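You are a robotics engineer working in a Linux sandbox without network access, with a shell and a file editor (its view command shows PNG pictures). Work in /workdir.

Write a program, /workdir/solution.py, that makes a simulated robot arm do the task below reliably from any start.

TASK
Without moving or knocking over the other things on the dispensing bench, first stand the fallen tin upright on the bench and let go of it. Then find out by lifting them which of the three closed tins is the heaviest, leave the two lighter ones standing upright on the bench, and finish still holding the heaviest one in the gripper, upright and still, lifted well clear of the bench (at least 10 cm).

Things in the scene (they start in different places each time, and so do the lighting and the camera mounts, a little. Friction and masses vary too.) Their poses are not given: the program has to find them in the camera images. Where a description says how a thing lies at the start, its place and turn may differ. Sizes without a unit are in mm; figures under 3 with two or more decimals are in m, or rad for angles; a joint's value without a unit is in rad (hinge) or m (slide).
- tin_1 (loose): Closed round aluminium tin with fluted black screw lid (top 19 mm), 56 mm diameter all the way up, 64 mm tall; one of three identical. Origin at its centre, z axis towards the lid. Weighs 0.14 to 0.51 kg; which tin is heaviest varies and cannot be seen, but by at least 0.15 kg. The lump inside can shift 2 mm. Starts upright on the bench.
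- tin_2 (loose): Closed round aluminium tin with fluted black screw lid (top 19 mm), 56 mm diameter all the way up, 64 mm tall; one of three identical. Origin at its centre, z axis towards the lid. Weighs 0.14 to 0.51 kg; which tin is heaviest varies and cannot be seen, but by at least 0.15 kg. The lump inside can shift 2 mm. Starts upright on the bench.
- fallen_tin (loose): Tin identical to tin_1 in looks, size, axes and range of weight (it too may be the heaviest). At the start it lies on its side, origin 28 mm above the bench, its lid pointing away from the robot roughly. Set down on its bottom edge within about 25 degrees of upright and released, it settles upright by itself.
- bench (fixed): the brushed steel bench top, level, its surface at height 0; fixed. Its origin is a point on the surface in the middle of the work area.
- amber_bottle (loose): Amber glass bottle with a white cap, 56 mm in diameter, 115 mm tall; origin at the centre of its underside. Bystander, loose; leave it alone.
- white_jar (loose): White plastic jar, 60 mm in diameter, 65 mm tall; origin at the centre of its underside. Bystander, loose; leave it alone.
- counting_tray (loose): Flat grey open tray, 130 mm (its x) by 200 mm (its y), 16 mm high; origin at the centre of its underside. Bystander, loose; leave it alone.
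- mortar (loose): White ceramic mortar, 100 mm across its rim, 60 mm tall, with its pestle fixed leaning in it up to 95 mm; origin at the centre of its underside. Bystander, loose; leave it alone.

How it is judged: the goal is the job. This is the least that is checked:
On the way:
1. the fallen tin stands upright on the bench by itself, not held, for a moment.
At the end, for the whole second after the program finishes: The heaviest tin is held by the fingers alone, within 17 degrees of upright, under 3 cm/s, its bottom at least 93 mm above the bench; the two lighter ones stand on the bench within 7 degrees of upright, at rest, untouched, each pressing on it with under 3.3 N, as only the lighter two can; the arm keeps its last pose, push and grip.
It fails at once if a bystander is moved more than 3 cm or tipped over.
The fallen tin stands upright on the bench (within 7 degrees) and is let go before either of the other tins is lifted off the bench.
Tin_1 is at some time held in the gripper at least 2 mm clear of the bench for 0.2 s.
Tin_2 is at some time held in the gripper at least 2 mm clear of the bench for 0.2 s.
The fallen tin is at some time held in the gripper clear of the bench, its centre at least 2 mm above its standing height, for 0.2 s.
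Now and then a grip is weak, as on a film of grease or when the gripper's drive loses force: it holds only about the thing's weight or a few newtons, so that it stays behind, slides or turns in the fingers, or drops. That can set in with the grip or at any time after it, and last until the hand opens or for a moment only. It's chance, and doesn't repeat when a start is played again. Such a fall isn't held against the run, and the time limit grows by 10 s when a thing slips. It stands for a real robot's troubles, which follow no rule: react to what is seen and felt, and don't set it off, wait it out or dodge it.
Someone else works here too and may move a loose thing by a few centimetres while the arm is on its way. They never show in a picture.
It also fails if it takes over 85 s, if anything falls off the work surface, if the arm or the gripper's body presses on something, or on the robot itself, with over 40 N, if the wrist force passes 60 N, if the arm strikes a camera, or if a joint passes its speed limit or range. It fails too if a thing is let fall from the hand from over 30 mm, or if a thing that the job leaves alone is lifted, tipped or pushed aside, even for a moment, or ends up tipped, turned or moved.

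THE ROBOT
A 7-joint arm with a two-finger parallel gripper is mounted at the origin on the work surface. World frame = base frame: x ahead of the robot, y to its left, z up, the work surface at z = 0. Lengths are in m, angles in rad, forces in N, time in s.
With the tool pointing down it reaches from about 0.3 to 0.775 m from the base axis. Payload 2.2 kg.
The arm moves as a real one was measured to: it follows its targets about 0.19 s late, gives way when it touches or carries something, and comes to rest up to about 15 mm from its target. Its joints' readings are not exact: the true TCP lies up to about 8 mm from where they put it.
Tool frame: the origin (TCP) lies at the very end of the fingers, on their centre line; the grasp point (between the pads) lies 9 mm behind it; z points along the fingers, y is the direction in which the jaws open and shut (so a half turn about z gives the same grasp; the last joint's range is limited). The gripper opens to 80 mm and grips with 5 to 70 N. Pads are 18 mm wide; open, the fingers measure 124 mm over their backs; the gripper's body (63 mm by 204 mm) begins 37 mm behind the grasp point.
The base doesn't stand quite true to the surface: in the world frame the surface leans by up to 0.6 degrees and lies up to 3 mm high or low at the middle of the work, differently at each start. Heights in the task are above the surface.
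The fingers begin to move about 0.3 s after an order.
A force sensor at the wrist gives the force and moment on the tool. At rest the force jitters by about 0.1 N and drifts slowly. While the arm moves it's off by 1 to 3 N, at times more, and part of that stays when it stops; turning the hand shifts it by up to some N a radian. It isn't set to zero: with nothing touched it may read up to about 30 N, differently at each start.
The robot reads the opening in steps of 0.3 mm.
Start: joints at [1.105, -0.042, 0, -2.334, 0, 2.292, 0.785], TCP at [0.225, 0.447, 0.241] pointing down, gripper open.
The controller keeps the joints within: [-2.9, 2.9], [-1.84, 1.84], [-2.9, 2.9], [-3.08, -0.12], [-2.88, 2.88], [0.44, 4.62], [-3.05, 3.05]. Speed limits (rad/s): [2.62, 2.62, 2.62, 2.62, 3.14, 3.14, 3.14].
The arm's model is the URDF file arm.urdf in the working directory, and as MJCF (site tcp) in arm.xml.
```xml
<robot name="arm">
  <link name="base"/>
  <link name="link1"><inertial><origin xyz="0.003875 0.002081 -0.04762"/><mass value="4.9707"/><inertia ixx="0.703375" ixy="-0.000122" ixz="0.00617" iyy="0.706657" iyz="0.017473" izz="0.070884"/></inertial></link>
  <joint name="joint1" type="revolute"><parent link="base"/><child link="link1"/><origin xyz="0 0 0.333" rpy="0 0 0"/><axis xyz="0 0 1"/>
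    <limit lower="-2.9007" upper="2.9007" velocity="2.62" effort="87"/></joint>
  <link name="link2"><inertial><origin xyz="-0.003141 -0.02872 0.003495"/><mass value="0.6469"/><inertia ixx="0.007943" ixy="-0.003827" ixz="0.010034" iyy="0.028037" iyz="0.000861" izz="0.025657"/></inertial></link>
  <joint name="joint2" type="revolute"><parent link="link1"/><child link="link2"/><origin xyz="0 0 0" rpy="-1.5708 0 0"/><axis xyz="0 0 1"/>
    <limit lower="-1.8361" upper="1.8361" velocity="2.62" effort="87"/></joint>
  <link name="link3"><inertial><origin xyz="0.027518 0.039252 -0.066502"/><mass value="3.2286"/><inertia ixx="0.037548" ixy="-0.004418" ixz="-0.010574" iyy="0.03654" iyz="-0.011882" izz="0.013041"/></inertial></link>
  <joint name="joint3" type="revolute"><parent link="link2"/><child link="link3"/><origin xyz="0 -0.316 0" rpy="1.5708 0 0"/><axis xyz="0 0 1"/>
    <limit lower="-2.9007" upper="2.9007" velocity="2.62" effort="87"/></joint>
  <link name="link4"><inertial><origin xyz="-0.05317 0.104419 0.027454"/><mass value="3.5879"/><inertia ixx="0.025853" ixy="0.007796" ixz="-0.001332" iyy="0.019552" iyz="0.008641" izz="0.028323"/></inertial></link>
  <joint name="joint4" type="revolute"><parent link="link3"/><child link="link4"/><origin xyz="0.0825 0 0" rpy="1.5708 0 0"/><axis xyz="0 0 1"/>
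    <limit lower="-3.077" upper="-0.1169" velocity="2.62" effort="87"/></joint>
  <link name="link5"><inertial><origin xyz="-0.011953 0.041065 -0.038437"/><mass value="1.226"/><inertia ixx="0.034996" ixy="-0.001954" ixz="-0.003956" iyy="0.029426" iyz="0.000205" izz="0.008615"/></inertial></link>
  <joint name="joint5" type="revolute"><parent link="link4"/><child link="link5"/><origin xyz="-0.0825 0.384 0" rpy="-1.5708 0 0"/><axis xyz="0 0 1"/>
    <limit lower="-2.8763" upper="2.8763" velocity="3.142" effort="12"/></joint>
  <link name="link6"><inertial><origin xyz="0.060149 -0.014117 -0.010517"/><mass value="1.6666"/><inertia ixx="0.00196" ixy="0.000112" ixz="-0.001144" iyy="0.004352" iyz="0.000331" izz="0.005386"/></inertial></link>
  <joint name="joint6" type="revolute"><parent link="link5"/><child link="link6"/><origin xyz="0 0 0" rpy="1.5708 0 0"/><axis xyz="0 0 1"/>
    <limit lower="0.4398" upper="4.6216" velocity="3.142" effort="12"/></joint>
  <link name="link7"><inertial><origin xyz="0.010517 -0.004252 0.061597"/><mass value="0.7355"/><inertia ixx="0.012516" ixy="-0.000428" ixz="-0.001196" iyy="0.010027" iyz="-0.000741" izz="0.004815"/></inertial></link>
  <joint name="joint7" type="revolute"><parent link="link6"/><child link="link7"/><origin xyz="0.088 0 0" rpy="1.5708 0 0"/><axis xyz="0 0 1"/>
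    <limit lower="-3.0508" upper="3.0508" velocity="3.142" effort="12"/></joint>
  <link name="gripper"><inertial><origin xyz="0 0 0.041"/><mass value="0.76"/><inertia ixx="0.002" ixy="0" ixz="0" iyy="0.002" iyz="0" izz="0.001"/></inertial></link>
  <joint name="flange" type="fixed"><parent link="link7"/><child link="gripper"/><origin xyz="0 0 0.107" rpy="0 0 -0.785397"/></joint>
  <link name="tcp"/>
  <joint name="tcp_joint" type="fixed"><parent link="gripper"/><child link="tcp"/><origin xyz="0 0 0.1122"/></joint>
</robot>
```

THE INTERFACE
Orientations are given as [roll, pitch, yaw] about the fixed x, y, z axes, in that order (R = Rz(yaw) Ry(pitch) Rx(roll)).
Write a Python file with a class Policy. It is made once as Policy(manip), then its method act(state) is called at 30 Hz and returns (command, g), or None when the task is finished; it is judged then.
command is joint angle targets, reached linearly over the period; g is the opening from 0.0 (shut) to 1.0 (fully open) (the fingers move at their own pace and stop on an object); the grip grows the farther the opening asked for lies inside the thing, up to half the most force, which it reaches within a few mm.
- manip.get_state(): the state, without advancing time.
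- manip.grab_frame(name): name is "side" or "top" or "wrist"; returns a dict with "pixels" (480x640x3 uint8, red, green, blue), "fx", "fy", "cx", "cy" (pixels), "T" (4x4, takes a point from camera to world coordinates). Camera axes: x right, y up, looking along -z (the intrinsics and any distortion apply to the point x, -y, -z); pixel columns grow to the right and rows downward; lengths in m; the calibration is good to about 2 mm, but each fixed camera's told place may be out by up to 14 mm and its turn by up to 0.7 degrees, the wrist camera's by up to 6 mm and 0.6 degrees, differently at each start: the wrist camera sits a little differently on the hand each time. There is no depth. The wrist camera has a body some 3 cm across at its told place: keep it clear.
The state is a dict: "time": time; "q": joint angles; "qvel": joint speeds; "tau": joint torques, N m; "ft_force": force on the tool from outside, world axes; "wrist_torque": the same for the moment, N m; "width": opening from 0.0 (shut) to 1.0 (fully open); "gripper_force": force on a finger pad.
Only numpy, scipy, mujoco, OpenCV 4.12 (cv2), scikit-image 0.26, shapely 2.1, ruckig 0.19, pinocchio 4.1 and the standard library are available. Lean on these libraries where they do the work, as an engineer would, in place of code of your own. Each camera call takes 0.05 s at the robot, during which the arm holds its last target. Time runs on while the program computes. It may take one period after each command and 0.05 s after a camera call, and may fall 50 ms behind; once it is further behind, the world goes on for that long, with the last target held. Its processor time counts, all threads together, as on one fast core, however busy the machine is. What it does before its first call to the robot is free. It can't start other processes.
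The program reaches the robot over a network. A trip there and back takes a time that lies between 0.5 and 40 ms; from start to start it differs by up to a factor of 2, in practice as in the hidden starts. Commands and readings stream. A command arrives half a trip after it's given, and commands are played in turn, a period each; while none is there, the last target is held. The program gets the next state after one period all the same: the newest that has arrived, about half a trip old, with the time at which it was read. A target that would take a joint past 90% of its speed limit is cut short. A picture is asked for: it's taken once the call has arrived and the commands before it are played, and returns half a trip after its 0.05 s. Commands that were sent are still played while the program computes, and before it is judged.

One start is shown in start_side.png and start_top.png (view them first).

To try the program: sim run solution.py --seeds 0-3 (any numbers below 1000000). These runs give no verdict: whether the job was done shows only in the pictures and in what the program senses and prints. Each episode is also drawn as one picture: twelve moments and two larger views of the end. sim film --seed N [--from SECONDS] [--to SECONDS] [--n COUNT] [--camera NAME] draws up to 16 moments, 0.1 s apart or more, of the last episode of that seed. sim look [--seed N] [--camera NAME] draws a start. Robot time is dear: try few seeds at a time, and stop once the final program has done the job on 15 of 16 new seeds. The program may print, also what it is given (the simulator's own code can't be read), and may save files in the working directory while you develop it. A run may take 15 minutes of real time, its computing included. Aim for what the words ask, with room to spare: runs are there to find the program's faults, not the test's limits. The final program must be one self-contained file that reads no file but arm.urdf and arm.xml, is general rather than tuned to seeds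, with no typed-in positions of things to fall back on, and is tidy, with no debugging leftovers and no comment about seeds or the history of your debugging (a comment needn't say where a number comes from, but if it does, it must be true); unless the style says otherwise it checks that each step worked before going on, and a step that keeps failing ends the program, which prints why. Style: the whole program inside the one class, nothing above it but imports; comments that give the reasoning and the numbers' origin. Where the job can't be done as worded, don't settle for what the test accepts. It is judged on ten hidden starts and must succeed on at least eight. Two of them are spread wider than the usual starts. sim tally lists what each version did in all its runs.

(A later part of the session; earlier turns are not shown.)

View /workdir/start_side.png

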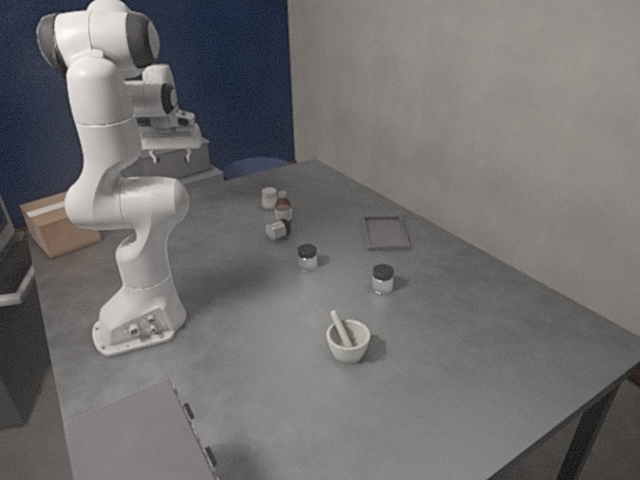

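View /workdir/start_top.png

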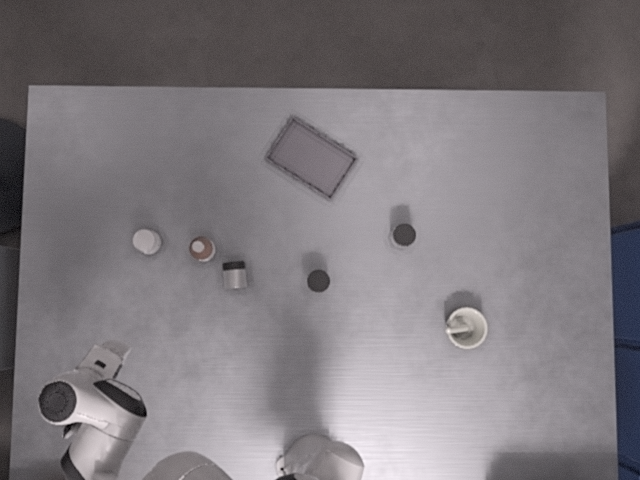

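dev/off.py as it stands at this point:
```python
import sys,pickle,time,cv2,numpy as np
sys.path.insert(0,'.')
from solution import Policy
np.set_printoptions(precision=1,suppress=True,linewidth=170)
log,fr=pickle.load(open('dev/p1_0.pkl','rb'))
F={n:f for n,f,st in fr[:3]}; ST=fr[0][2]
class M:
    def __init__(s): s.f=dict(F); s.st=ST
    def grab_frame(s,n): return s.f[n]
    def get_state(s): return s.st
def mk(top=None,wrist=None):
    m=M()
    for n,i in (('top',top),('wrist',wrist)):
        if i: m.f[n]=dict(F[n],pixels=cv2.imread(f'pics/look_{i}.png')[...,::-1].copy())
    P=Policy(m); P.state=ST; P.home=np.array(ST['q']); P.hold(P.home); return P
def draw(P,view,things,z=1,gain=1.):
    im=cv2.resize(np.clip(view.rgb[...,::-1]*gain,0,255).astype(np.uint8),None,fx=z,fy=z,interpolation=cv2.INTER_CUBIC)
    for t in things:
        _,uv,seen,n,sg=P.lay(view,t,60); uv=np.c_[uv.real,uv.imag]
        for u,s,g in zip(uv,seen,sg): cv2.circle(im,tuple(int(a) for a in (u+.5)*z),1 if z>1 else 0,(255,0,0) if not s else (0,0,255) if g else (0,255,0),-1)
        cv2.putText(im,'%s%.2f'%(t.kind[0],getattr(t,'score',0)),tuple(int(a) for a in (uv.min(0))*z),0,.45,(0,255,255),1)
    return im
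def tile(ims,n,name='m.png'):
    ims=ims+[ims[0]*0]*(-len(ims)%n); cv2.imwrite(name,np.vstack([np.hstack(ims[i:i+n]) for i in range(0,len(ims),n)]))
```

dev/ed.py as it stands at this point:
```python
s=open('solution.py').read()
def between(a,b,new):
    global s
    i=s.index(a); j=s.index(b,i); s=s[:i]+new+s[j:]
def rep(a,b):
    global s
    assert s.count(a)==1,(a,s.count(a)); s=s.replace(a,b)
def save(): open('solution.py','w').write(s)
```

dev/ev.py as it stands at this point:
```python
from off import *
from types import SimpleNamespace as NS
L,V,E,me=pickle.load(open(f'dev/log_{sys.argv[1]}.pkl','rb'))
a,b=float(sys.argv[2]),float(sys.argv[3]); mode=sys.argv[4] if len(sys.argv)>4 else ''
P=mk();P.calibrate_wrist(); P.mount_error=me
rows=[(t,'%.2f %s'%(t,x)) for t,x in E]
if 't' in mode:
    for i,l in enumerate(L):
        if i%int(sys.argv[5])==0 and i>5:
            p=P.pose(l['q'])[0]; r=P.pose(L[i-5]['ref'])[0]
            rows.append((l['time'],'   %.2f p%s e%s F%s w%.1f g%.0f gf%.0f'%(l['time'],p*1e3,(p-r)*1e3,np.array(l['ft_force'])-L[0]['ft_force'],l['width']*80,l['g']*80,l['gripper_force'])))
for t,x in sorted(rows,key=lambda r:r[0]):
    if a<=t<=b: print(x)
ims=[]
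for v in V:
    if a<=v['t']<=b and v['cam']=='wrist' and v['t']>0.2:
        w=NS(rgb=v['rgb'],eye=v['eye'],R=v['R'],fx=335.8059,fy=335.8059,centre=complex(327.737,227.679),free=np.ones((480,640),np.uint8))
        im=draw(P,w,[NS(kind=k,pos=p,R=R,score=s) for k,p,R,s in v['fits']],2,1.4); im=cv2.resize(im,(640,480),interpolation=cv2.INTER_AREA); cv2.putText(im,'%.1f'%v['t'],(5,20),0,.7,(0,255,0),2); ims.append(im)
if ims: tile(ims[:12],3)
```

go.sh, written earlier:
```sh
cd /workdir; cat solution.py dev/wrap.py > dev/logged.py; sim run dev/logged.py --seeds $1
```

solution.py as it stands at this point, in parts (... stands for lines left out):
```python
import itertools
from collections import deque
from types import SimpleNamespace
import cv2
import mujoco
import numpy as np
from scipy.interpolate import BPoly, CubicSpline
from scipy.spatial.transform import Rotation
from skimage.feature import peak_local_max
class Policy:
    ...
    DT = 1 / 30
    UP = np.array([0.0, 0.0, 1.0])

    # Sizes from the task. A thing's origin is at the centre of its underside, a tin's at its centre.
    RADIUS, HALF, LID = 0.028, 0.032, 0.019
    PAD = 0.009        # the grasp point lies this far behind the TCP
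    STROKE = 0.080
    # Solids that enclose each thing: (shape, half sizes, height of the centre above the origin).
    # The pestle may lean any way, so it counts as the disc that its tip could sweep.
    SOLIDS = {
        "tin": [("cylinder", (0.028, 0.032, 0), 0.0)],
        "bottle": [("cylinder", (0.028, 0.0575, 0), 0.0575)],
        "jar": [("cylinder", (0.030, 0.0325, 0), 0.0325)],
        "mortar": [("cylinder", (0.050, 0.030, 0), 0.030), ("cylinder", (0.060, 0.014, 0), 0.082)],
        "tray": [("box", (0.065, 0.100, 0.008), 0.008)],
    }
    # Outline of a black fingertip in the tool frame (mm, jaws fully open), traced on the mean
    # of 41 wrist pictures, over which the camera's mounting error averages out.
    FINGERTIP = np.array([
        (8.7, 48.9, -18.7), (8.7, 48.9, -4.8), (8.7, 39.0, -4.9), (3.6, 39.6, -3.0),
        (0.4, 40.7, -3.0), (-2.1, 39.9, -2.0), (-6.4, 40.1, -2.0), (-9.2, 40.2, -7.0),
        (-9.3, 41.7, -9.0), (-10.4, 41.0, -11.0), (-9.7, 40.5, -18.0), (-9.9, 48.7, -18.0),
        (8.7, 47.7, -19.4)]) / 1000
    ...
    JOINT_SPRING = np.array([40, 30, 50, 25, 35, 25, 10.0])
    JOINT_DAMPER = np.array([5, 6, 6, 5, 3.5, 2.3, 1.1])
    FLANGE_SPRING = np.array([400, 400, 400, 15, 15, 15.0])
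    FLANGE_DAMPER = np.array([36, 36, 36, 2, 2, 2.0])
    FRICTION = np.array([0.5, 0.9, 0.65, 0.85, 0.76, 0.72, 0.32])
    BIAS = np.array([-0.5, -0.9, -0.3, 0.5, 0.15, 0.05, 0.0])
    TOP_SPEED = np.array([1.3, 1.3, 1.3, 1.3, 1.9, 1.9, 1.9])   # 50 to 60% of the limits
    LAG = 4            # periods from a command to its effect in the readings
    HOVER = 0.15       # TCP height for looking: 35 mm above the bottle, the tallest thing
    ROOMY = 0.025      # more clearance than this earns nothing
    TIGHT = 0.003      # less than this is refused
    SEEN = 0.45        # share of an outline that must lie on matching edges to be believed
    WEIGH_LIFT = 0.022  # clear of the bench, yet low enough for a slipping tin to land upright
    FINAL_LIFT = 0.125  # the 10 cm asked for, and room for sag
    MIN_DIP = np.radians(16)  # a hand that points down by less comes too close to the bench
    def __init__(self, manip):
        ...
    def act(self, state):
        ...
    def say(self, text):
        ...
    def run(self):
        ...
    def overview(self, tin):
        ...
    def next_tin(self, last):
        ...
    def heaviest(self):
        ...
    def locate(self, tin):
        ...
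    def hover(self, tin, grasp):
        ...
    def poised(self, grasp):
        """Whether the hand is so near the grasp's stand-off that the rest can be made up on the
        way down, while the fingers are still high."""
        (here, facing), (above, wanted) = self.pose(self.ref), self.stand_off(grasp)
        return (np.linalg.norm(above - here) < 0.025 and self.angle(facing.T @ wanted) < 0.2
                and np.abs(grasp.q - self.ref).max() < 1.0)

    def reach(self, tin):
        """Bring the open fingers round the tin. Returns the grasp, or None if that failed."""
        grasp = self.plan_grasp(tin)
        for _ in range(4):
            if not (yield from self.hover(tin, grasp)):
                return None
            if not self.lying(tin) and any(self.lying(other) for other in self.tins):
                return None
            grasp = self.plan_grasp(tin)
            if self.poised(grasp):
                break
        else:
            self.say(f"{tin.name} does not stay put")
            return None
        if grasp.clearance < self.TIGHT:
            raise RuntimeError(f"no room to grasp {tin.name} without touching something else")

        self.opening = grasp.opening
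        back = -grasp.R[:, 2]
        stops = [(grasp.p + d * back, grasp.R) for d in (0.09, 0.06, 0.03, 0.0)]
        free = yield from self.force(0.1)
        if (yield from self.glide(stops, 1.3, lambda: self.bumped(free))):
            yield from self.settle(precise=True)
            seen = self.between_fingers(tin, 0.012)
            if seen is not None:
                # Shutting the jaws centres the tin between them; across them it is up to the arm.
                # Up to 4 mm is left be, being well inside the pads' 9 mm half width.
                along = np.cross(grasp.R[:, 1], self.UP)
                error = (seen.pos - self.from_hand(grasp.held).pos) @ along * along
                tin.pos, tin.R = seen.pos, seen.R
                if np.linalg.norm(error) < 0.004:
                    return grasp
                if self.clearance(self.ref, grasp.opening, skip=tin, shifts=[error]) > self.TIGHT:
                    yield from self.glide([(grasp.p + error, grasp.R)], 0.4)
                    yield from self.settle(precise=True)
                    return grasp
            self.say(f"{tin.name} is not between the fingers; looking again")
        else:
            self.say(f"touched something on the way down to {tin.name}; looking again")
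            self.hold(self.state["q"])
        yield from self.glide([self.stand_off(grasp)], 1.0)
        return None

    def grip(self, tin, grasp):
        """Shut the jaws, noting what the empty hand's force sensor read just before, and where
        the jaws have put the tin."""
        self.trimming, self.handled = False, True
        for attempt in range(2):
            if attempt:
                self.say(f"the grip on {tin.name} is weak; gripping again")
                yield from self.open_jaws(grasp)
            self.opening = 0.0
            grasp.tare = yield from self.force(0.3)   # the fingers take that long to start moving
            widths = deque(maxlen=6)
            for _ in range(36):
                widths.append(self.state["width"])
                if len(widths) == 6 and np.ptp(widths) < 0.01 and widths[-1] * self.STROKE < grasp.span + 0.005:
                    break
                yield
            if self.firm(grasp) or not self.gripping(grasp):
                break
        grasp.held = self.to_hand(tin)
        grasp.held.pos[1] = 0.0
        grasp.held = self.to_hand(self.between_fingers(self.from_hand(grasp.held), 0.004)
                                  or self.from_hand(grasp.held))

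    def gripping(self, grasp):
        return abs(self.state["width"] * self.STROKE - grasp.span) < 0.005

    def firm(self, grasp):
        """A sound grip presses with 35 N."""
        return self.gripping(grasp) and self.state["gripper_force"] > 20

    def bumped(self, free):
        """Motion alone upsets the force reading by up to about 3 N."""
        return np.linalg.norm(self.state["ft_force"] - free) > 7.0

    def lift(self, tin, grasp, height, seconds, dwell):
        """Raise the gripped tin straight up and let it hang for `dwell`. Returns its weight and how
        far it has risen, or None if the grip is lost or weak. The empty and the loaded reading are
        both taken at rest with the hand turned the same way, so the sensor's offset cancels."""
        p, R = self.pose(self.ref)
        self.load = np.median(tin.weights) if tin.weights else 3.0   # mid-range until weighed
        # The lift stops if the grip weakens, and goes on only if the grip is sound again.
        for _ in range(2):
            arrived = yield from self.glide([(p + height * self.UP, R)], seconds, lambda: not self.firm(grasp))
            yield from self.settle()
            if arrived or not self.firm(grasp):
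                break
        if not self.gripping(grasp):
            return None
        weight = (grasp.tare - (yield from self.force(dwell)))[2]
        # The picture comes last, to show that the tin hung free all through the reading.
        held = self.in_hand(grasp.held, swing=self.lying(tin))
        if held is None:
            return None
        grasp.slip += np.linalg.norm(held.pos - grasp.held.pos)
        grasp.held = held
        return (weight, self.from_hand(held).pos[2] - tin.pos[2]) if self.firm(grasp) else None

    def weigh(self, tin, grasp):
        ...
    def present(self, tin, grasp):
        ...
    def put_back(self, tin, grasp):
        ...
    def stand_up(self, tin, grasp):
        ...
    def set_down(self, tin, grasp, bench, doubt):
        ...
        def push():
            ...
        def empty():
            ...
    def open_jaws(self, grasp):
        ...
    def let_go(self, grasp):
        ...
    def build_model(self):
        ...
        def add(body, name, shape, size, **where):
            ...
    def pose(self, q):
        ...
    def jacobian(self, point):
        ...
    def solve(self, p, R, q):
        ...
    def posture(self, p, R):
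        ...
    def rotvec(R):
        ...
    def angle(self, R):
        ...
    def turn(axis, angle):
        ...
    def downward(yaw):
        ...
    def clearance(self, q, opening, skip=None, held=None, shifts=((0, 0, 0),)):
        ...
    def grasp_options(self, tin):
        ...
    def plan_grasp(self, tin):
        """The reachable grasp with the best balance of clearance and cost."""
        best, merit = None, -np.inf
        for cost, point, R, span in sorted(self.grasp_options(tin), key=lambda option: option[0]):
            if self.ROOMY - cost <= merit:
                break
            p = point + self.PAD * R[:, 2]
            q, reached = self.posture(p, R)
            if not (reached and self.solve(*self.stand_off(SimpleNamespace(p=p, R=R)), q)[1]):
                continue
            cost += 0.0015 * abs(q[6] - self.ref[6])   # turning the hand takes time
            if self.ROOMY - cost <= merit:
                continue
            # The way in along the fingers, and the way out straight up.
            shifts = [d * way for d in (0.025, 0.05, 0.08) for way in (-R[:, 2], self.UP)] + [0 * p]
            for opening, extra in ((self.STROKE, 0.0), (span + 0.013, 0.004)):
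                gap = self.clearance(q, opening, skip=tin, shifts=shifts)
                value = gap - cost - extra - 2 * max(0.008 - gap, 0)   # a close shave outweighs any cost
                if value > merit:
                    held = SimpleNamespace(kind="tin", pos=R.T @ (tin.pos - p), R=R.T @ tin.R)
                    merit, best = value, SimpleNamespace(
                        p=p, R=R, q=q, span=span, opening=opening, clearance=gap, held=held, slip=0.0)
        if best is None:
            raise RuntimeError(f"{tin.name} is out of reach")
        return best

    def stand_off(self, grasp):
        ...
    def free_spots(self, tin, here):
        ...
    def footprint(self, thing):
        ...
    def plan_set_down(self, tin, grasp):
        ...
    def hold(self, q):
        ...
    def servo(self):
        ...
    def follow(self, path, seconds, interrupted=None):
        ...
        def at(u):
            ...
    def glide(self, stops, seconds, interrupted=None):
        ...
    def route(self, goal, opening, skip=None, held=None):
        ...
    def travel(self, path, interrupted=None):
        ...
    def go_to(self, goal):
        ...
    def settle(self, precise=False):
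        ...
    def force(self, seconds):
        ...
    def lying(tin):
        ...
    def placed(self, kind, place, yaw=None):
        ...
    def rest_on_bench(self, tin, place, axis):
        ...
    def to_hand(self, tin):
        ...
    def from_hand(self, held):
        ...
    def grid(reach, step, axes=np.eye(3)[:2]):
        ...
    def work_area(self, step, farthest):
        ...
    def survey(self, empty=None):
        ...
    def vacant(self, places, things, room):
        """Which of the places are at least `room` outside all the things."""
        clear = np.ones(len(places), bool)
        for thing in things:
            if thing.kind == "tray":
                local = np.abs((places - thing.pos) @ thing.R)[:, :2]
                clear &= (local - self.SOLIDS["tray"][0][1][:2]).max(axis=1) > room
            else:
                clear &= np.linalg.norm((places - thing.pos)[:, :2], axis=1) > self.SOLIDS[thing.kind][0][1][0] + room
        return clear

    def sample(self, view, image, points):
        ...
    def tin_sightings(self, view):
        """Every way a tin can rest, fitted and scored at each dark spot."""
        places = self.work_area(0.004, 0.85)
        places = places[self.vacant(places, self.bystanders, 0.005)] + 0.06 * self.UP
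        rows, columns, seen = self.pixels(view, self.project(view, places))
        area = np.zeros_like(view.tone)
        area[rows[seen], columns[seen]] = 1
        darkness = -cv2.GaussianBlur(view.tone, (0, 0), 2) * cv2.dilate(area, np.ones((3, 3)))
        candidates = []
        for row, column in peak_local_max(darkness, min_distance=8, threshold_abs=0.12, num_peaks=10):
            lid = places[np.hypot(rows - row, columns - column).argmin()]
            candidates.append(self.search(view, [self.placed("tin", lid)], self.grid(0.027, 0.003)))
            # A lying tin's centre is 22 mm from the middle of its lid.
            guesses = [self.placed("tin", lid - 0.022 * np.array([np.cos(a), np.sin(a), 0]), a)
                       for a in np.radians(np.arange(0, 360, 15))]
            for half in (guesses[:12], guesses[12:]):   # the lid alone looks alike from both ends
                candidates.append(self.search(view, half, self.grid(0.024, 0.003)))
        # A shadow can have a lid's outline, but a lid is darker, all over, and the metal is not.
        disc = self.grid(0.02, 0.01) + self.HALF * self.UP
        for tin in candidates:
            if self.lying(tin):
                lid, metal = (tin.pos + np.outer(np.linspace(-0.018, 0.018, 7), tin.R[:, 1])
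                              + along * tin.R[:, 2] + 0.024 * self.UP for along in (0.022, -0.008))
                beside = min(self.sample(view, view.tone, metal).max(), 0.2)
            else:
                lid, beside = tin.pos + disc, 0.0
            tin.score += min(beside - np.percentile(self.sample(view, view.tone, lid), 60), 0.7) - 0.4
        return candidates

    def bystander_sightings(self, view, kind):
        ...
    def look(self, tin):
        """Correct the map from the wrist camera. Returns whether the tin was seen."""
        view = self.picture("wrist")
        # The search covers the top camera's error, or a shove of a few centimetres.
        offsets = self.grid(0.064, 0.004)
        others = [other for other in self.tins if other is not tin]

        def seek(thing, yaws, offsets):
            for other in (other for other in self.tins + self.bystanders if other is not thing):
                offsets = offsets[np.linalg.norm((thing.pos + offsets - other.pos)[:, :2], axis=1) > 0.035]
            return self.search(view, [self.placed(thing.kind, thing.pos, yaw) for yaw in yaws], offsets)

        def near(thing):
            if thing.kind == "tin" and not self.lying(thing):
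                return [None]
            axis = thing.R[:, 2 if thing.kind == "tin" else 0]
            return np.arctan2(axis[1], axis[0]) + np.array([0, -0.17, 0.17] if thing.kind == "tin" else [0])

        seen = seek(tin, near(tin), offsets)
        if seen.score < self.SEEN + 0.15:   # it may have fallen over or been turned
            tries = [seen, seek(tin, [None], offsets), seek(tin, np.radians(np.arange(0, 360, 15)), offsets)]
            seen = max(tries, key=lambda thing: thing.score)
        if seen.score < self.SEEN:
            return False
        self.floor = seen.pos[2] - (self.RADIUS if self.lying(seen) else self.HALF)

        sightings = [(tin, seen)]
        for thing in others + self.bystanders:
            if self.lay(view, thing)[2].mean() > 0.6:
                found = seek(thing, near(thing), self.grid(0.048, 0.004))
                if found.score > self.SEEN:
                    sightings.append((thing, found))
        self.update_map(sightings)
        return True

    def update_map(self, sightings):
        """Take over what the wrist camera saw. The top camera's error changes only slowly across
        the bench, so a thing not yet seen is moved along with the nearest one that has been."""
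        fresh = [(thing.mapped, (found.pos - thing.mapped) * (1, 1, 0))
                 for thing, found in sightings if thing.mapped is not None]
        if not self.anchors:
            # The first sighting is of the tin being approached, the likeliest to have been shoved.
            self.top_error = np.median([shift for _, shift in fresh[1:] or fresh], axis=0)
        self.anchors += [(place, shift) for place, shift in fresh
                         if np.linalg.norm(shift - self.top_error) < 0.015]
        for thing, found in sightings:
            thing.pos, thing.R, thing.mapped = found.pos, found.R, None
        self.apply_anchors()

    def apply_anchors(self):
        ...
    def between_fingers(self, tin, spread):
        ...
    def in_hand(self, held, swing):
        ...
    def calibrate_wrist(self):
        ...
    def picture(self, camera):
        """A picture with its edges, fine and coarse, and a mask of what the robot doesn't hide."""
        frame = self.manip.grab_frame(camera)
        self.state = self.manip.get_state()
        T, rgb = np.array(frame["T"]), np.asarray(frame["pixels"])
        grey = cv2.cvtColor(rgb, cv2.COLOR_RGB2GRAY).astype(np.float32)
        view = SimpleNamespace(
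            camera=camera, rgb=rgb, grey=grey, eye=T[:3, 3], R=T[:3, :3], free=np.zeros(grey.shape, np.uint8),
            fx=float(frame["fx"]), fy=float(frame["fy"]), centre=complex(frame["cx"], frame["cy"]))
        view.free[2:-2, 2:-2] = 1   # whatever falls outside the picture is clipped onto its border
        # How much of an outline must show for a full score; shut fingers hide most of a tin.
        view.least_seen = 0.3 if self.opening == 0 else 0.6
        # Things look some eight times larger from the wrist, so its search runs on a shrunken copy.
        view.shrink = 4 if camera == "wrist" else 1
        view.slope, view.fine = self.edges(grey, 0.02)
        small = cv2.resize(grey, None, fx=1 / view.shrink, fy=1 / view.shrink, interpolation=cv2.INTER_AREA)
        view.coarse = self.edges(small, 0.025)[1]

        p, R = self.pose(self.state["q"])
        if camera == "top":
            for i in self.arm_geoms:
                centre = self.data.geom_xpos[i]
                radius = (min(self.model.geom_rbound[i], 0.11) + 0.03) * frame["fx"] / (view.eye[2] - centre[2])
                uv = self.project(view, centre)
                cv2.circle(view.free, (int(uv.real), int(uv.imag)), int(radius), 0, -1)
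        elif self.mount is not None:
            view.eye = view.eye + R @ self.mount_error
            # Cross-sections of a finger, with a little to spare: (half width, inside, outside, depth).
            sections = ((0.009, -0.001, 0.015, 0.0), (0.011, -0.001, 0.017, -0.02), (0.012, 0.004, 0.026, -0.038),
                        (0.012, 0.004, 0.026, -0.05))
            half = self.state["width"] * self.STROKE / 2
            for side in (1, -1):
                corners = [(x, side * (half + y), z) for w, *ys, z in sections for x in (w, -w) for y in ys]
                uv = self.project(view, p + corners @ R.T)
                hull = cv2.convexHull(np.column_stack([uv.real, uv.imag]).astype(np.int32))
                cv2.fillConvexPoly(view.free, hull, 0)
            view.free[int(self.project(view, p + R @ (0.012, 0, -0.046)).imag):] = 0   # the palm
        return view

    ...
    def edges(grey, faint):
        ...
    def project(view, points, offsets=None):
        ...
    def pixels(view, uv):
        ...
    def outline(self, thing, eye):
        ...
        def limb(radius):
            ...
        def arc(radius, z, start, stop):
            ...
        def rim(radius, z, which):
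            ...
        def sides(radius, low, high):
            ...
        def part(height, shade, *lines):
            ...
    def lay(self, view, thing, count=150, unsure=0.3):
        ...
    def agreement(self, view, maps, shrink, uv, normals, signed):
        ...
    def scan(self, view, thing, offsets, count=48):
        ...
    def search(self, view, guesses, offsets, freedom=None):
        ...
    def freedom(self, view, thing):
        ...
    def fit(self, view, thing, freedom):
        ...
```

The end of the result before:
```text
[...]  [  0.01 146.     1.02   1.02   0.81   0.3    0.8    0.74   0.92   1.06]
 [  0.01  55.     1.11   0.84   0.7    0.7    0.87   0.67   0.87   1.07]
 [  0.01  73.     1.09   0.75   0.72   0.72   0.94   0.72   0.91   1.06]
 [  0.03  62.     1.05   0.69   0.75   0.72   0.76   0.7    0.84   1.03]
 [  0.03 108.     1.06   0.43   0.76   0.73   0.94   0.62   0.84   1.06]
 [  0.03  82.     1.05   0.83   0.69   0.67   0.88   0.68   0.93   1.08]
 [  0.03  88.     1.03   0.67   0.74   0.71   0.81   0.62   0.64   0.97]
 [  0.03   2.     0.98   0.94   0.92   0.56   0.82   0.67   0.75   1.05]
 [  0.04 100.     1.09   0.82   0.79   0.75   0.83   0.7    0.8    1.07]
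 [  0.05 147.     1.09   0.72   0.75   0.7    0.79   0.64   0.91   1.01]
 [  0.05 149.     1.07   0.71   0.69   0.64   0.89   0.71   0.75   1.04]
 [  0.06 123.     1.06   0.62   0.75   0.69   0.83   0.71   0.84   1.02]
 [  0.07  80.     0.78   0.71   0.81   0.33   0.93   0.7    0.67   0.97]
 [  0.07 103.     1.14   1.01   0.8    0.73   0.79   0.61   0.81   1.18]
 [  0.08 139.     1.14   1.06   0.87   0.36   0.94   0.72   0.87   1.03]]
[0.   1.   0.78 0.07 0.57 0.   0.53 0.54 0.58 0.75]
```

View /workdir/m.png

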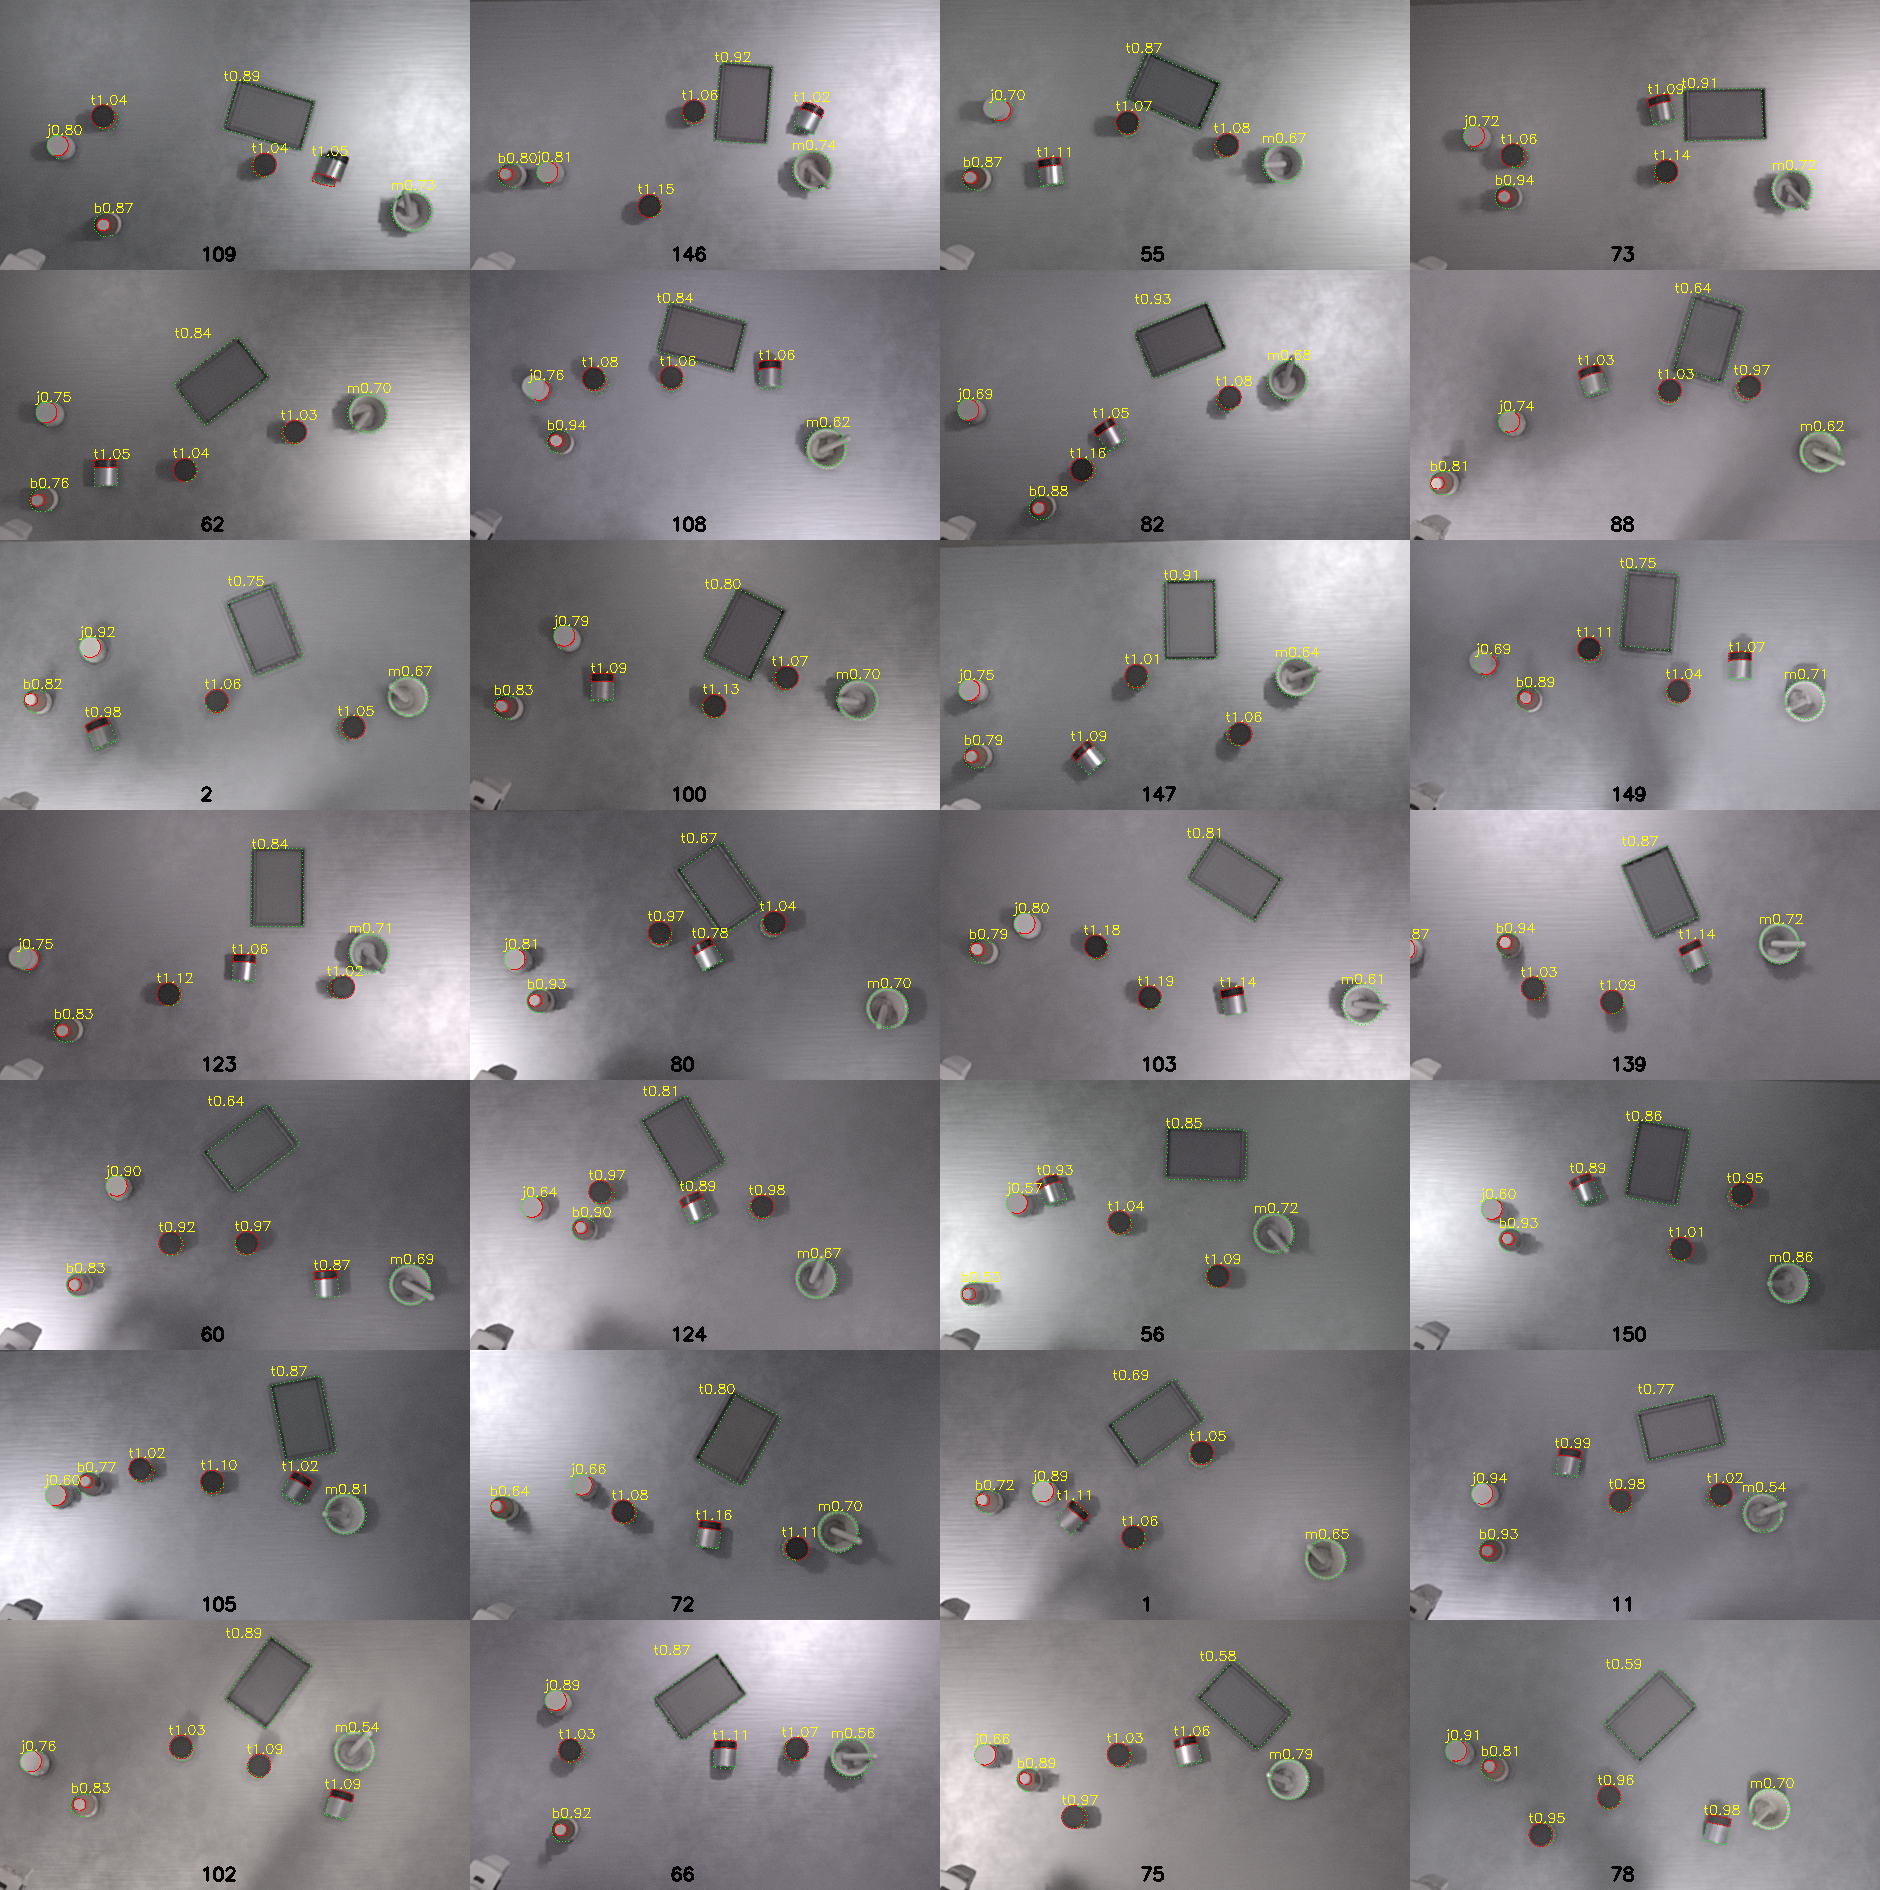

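```bash
cd /workdir; cat > dev/reg.py <<'E'
from off import *
for key in sys.argv[1:]:
    L,V,E,me=pickle.load(open(f'dev/log_{key}.pkl','rb'))
    P=mk();P.calibrate_wrist(); v=V[1]; T=np.eye(4);T[:3,:3]=v['R'];T[:3,3]=v['eye']; P.manip.f['top']=dict(F['top'],pixels=v['rgb'],T=T); P.survey()
    print(key); seen=set()
    for v in V[2:]:
        if 'tag' in v: continue
        for k,p,R,s in v['fits']:
            t=min([t for t in P.tins+P.bystanders if t.kind==k],key=lambda t:np.linalg.norm(t.pos-p))
            if t.name not in seen and s>.45: seen.add(t.name); print('  %.1f'%v['t'],t.name,t.pos[:2]*1e3,(p-t.pos)*1e3,round(s,2))
E
python dev/reg.py 41775 49330 32824 94890 20433 68537 62409 63334 79297
```

```text
41775
  3.9 tin 3 [ 568.2 -268.7] [1.5 1.2 2.9] 0.77
  3.9 mortar [ 451.9 -436.9] [-4.  -3.3  2.9] 0.68
  3.9 tray [736.7 -98.5] [ -9.9 -14.5   2.9] 0.69
  28.1 tin 1 [420.6  62.2] [5.1 5.5 1.8] 0.86
  36.4 tin 2 [654.3  50.8] [4.  2.7 2.3] 0.86
49330
  3.3 tin 3 [679.9  96.3] [16.7 -4.   7.6] 0.46
  3.3 tin 2 [624.  189.7] [13.  -2.4  0.9] 0.92
  3.3 tray [ 730.  -124.7] [20.9  1.7  7.6] 0.66
  35.5 tin 1 [ 461.8 -186.8] [ 13.5 -10.8   6.4] 0.89
32824
  3.4 tin 3 [680.8 121.2] [-7.  -7.7  2.9] 0.65
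  3.4 tin 1 [483.5   5.7] [ -8.3 -11.6   0.1] 0.83
  3.4 tray [ 681.4 -103.5] [ 3.1 -5.7  2.9] 0.73
  5.8 bottle [556.  408.3] [  0.5 -30.6  -1.3] 0.57
  5.8 jar [556.3 521.1] [  3.3 -46.   -1.3] 0.75
  35.9 tin 2 [ 532.  -210.5] [-11.2 -11.3   3.6] 0.88
94890
  2.9 tin 3 [438.8 231.2] [3.3 1.2 4.2] 0.85
  2.9 tin 2 [604.7  37.5] [7.8 0.3 5. ] 0.87
  2.9 bottle [516.4 333.5] [3.  3.6 4.2] 0.57
  2.9 jar [531.3 454.3] [1.8 3.6 4.2] 0.88
  27.1 tray [ 642.5 -133.8] [ 5.5 -6.5  5.4] 0.84
  35.7 tin 1 [ 408.5 -174.6] [ 0.6 -1.8  0.9] 0.87
20433
  3.6 tin 3 [ 549.  -131.1] [4.9 3.7 4.9] 0.78
  3.6 tin 1 [526.5 -24.3] [3.2 5.8 0.5] 0.92
  3.6 tray [772.8 -31.3] [ 4.  -8.1  4.9] 0.79
  16.8 mortar [ 494.6 -429.6] [ -1.9 -10.1   5.6] 0.73
  46.0 tin 2 [449.7 247. ] [12.3  4.6  5.7] 0.83
  46.0 bottle [538.3 286.3] [16.1  8.   5.7] 0.57
68537
  3.8 tin 3 [ 358.7 -212.5] [ 5.7 -8.4  2.4] 0.81
  3.8 tin 1 [560.6 -70.9] [ 6.6 -1.4 -2.8] 0.87
  26.0 tray [732.9 -53.5] [-0.4  6.8  0.5] 0.74
  34.2 tin 2 [669.3  97.7] [ 6.7 -3.8  2.8] 0.77
62409
  2.6 tin 3 [430.8 326.8] [ 17.  -23.1   5.3] 0.71
  2.6 tin 1 [503.9  33.8] [ 21.1 -26.2   0.5] 0.67
  2.6 bottle [512.4 477.7] [ 14.9 -20.3   5.3] 0.62
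  2.6 jar [642.8 344.3] [ 16.7 -19.3   5.3] 0.78
  25.9 tray [683.  -93.7] [ 20.7 -22.4   3.2] 0.67
  34.4 tin 2 [ 432.4 -298.2] [ 12.  -33.    3.9] 0.87
63334
  2.7 tin 3 [352.5 247.5] [ 4.3 13.4  1.2] 0.85
  2.7 tin 1 [477.   54.4] [ 7.8 12.8 -1.5] 0.86
  41.6 tin 2 [ 458.4 -303.1] [ 2.8  5.6 -0.8] 0.82
  41.6 mortar [ 575.4 -367.9] [ 4.   5.2 -0.8] 0.71
  50.1 tray [677.8 -52.2] [21.3 16.4 -0.3] 0.9
79297
  3.5 tin 3 [555.2 -54.8] [-10.5  -8.5   4.3] 0.82
  3.5 tin 1 [ 515.2 -254.9] [-9.8 -9.9  0.5] 0.88
  3.5 mortar [ 386.4 -292.1] [-6.7 -9.   4.3] 0.63
  3.5 tray [ 730.3 -167.9] [-4.4  1.   4.3] 0.78
  34.7 tin 2 [504.8 297.6] [-7.3 -8.3  3.7] 0.89
  41.4 jar [657.4 416.9] [-7.3 -6.8  4. ] 0.81
```

```bash
cd /workdir; cat > dev/ed11.py <<'E'
from ed import *
rep('''            if self.lay(view, thing)[2].mean() > 0.6:
''','''            # At a shallow angle a small error in the camera's turn makes a large one in the place.
            sight = view.eye - thing.pos
            if sight[2] > 0.6 * np.linalg.norm(sight) and self.lay(view, thing)[2].mean() > 0.6:
''')
rep('''                 for thing, found in sightings if thing.mapped is not None]
        if not self.anchors:''','''                 for thing, found in sightings if thing.mapped is not None and thing.kind != "tray"]
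        if fresh and not self.anchors:''')
rep('''        "tray": [("box", (0.065, 0.100, 0.008), 0.008)],''','''        "tray": [("box", (0.073, 0.108, 0.008), 0.008)],''')
rep('''    # The pestle may lean any way, so it counts as the disc that its tip could sweep.
''','''    # The pestle may lean any way, so it counts as the disc that its tip could sweep. The tray
    # gets 8 mm extra all round, as its rim shows several edges and is placed only roughly.
''')
rep('clear &= (local - self.SOLIDS["tray"][0][1][:2]).max(axis=1) > room','clear &= (local - (0.06, 0.095)).max(axis=1) > room   # to the inside of its rim')
rep('''            tin.score += min(beside''','''            if self.lying(tin) and not self.handled:   # it starts with its lid roughly away from the robot
                tin.score += 0.3 * min(tin.R[:2, 2] @ tin.pos[:2] / np.linalg.norm(tin.pos[:2]), 0.0)
            tin.score += min(beside''')
rep('if seen.score < self.SEEN + 0.15:   # it may have fallen','if seen.score < 0.7:   # it may have fallen')
save()
E
PYTHONPATH=dev python dev/ed11.py; python dev/ev.py 49330 3 4 >/dev/null; cp m.png a.png; python dev/ev.py 32824 3 4 > /dev/null;  python -c "
import cv2,numpy as np;cv2.imwrite('m.png',np.hstack([cv2.resize(cv2.imread(f)[60:360,150:500],None,fx=2.6,fy=2.6) for f in('a.png','m.png')]))"
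```

View /workdir/m.png

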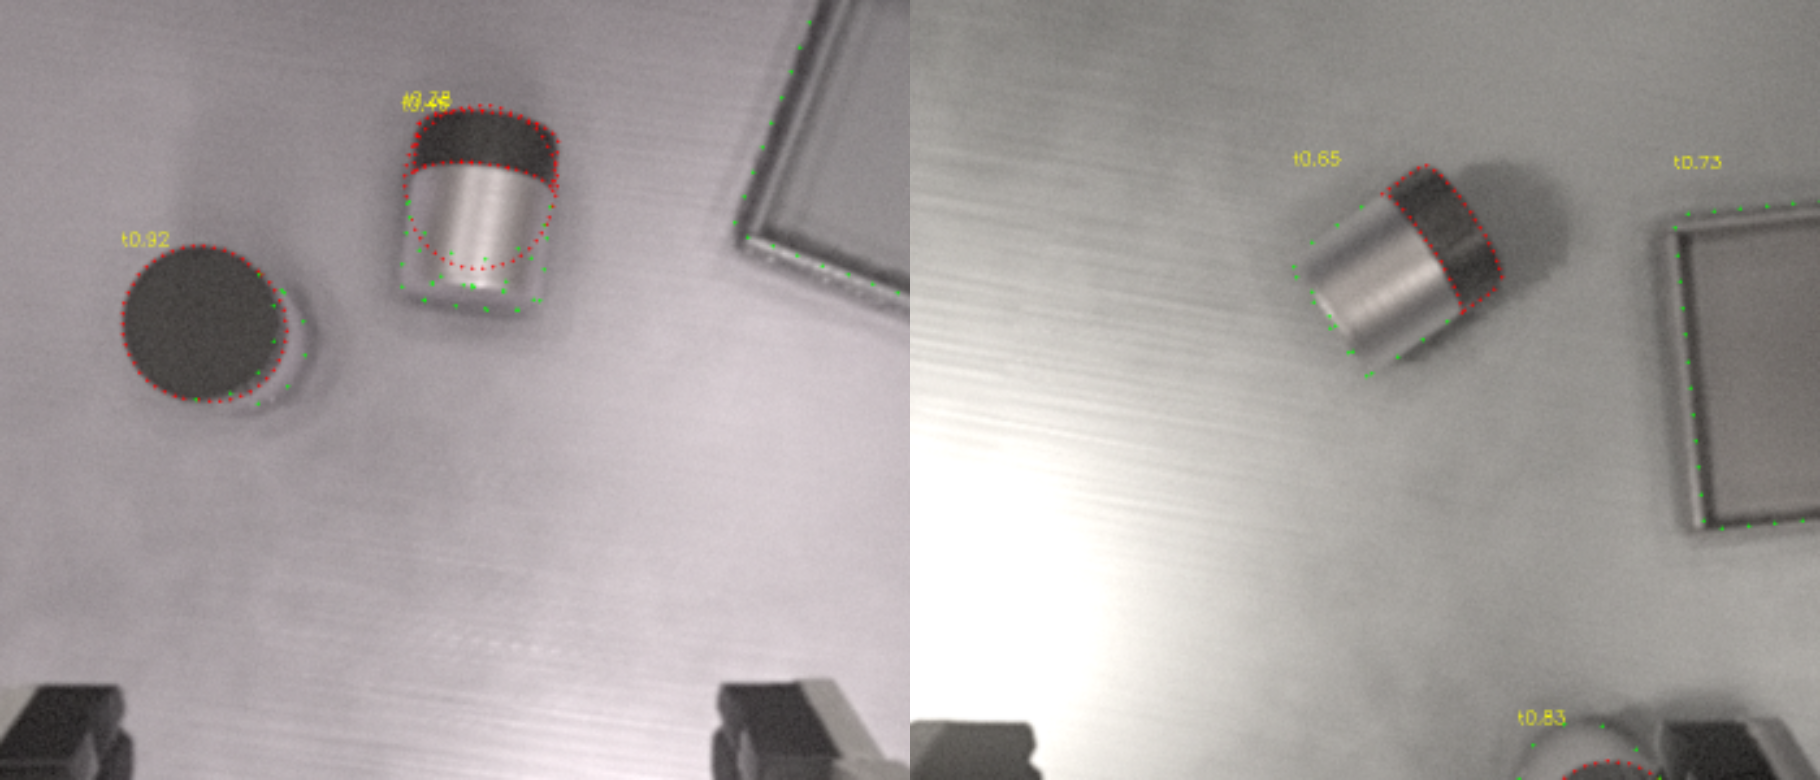

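```bash
cd /workdir; cat > dev/ed12.py <<'E'
from ed import *
between('    def reach(self, tin):','    def grip(self','''    def reach(self, tin):
        """Bring the open fingers round the tin. Returns the grasp, or None if that failed."""
        grasp = self.plan_grasp(tin)
        for _ in range(4):
            if not (yield from self.hover(tin, grasp)):
                return None
            if not self.lying(tin) and any(self.lying(other) for other in self.tins):
                return None
            grasp = self.plan_grasp(tin)
            if self.poised(grasp):
                break
        else:
            self.say(f"{tin.name} does not stay put")
            return None
        if grasp.clearance < self.TIGHT:
            raise RuntimeError(f"no room to grasp {tin.name} without touching something else")
        trouble = yield from self.descend(tin, grasp)
        if trouble is None:
            return grasp
        self.say(f"{trouble}; looking again")
        yield from self.glide([self.stand_off(grasp)], 1.0)
        yield from self.settle()
        return None

    def descend(self, tin, grasp):
        """Go down along the fingers, looking once more on the way and on arrival, since things
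        may be moved meanwhile. Returns what went wrong, or None."""
        self.opening = grasp.opening
        free = yield from self.force(0.1)

        def approach(distances, seconds):
            stops = [(grasp.p - distance * grasp.R[:, 2], grasp.R) for distance in distances]
            # Motion alone upsets the force reading by up to about 3 N.
            arrived = yield from self.glide(stops, seconds, lambda: np.linalg.norm(self.state["ft_force"] - free) > 7)
            if not arrived:
                self.hold(self.state["q"])
            return arrived

        def follow_tin(shift):
            grasp.p = grasp.p + shift
            grasp.q = self.solve(grasp.p, grasp.R, grasp.q)[0]
            gap = self.clearance(grasp.q, grasp.opening, skip=tin, shifts=np.outer((0, -0.025), grasp.R[:, 2]))
            return gap > max(min(grasp.clearance - 0.004, 0.008), self.TIGHT)

        # 55 mm back, the fingertips are some 20 mm above the tin.
        if not (yield from approach((0.085, 0.055), 0.85)):
            return f"touched something above {tin.name}"
        yield from self.settle()
        place, axis = tin.pos, tin.R[:, 2]
        if not (self.look(tin) and np.linalg.norm(tin.pos - place) < 0.01 and tin.R[:, 2] @ axis > 0.99):
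            return f"{tin.name} has moved"
        if not follow_tin(tin.pos - place):
            return f"something is in the way of {tin.name}"
        if not (yield from approach((0.035, 0.0), 0.85)):
            return f"touched something beside {tin.name}"
        yield from self.settle(precise=True)

        seen = self.between_fingers(tin, 0.012)
        if seen is None:
            return f"{tin.name} is not between the fingers"
        # Shutting the jaws centres the tin between them; the other way it is up to the arm.
        # Up to 4 mm is left be, being well inside the pads' 9 mm half width.
        along = np.cross(grasp.R[:, 1], self.UP)
        error = (seen.pos - self.from_hand(grasp.held).pos) @ along * along
        tin.pos, tin.R = seen.pos, seen.R
        if np.linalg.norm(error) > 0.004:
            if not (follow_tin(error) and (yield from approach((0.0,), 0.4))):
                return f"can't centre the fingers on {tin.name}"
            yield from self.settle(precise=True)
        return None

''')
between('    def bumped(self','    def lift(self','')
rep('''            cost += 0.0015 * abs(q[6] - self.ref[6])   # turning the hand takes time
''','''            # Turning the hand takes time, and so does changing one's mind over a near tie.
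            cost += 0.0015 * abs(q[6] - self.ref[6]) + 0.002 * (self.angle(facing.T @ R) > 0.1)
''')
rep('''        best, merit = None, -np.inf
''','''        best, merit, facing = None, -np.inf, self.pose(self.ref)[1]
''')
rep('''        # Things look some eight times larger from the wrist, so its search runs on a shrunken copy.
        view.shrink = 4 if camera == "wrist" else 1
''','''        # Things look larger from the wrist, the more so the lower it is; a shrunken copy is searched.
        view.shrink = 1 if camera == "top" else 2 if view.eye[2] > 0.3 and self.mount is not None else 4
''')
rep('''        if seen.score < self.SEEN:
            return False
        self.floor''','''        if seen.score < self.SEEN + 0.1:   # so wide a search turns up better false matches
            return False
        self.floor''')
save()
E
PYTHONPATH=dev python dev/ed12.py; bash dev/go.sh 10-17
```

```text
seed 10: ran (56.15 s, 1.77 s of it while the program computed)
  peaks (forces smoothed over 0.04 s; joint_speed as a share of its limit): {'wrist_N': 8.52, 'joint_speed': 0.61}
  printed:
    log 54185
     18.9 s  tin 3 stands upright
     23.6 s  tin 3 weighs 4.40 N
     32.7 s  tin 2 weighs 2.60 N
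     42.7 s  tin 1 weighs 1.99 N
     53.1 s  tin 3 weighs 4.42 N
     54.7 s  holding the heaviest, tin 3
seed 11: ran (60.92 s, 1.77 s of it while the program computed)
  peaks (forces smoothed over 0.04 s; joint_speed as a share of its limit): {'wrist_N': 9.47, 'joint_speed': 0.61}
  printed:
    log 26740
      9.6 s  tin 3 slipped in the grip
     13.0 s  tin 3 lies on its side
     24.9 s  tin 3 stands upright
     29.5 s  tin 3 weighs 4.71 N
     38.6 s  tin 1 weighs 2.41 N
     48.0 s  tin 2 weighs 1.67 N
     57.8 s  tin 3 weighs 4.77 N
     59.5 s  holding the heaviest, tin 3
seed 12: ran (45.27 s, 1.75 s of it while the program computed)
  peaks (forces smoothed over 0.04 s; joint_speed as a share of its limit): {'wrist_N': 6.84, 'joint_speed': 0.61}
  printed:
    log 10638
     17.1 s  tin 3 stands upright
     22.0 s  tin 3 weighs 1.89 N
     32.1 s  tin 2 weighs 2.09 N
     42.2 s  tin 1 weighs 5.00 N
     43.9 s  holding the heaviest, tin 1
seed 13: ran (65.09 s, 1.75 s of it while the program computed)
  peaks (forces smoothed over 0.04 s; joint_speed as a share of its limit): {'wrist_N': 7.88, 'joint_speed': 0.61}
  printed:
    log 05260
     17.1 s  tin 3 lies on its side
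     29.1 s  tin 3 stands upright
     33.7 s  tin 3 weighs 5.06 N
     42.8 s  tin 2 weighs 1.73 N
     52.1 s  tin 1 weighs 2.54 N
     62.0 s  tin 3 weighs 5.08 N
     63.7 s  holding the heaviest, tin 3
seed 14: ran (46.43 s, 1.82 s of it while the program computed)
  peaks (forces smoothed over 0.04 s; joint_speed as a share of its limit): {'wrist_N': 8.05, 'joint_speed': 0.6}
  printed:
    log 88837
     18.7 s  tin 3 stands upright
     23.3 s  tin 3 weighs 2.33 N
     33.3 s  tin 1 weighs 1.89 N
     43.4 s  tin 2 weighs 4.30 N
     45.0 s  holding the heaviest, tin 2
seed 15: ran (44.88 s, 2.93 s of it while the program computed)
  peaks (forces smoothed over 0.04 s; joint_speed as a share of its limit): {'wrist_N': 5.72, 'joint_speed': 0.61}
  printed:
    log 54061
      7.9 s  tin 3 has moved; looking again
     10.6 s  tin 3 has moved; looking again
     13.4 s  tin 3 has moved; looking again
     16.2 s  tin 3 has moved; looking again
     19.0 s  tin 3 has moved; looking again
     21.8 s  tin 3 has moved; looking again
     34.9 s  tin 3 lies on its side
     43.5 s  tin 3 lies on its side
     43.5 s  giving up: too many failed attempts, the last with tin 3
seed 16: ran (55.52 s, 1.76 s of it while the program computed)
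  peaks (forces smoothed over 0.04 s; joint_speed as a share of its limit): {'wrist_N': 8.99, 'joint_speed': 0.6}
  printed:
    log 41975
     12.7 s  tin 3 turned in the grip
     18.0 s  tin 3 stands upright
     24.2 s  tin 3 weighs 4.59 N
     33.3 s  tin 1 weighs 2.42 N
     43.0 s  tin 2 weighs 1.55 N
     52.5 s  tin 3 weighs 4.53 N
     54.1 s  holding the heaviest, tin 3
seed 17: ran (42.96 s, 1.72 s of it while the program computed)
  peaks (forces smoothed over 0.04 s; joint_speed as a share of its limit): {'wrist_N': 8.49, 'joint_speed': 0.6}
  printed:
    log 63355
     17.2 s  tin 3 stands upright
     21.9 s  tin 3 weighs 1.80 N
     30.9 s  tin 1 weighs 2.48 N
     39.9 s  tin 2 weighs 4.64 N
     41.6 s  holding the heaviest, tin 2
seed 10 drawn, picture: /workdir/pics/film_22_10.png
seed 11 drawn, picture: /workdir/pics/film_22_11.png
seed 12 drawn, picture: /workdir/pics/film_22_12.png
seed 13 drawn, picture: /workdir/pics/film_22_13.png
seed 14 drawn, picture: /workdir/pics/film_22_14.png
seed 15 drawn, picture: /workdir/pics/film_22_15.png
seed 16 drawn, picture: /workdir/pics/film_22_16.png
seed 17 drawn, picture: /workdir/pics/film_22_17.png
8 run
```

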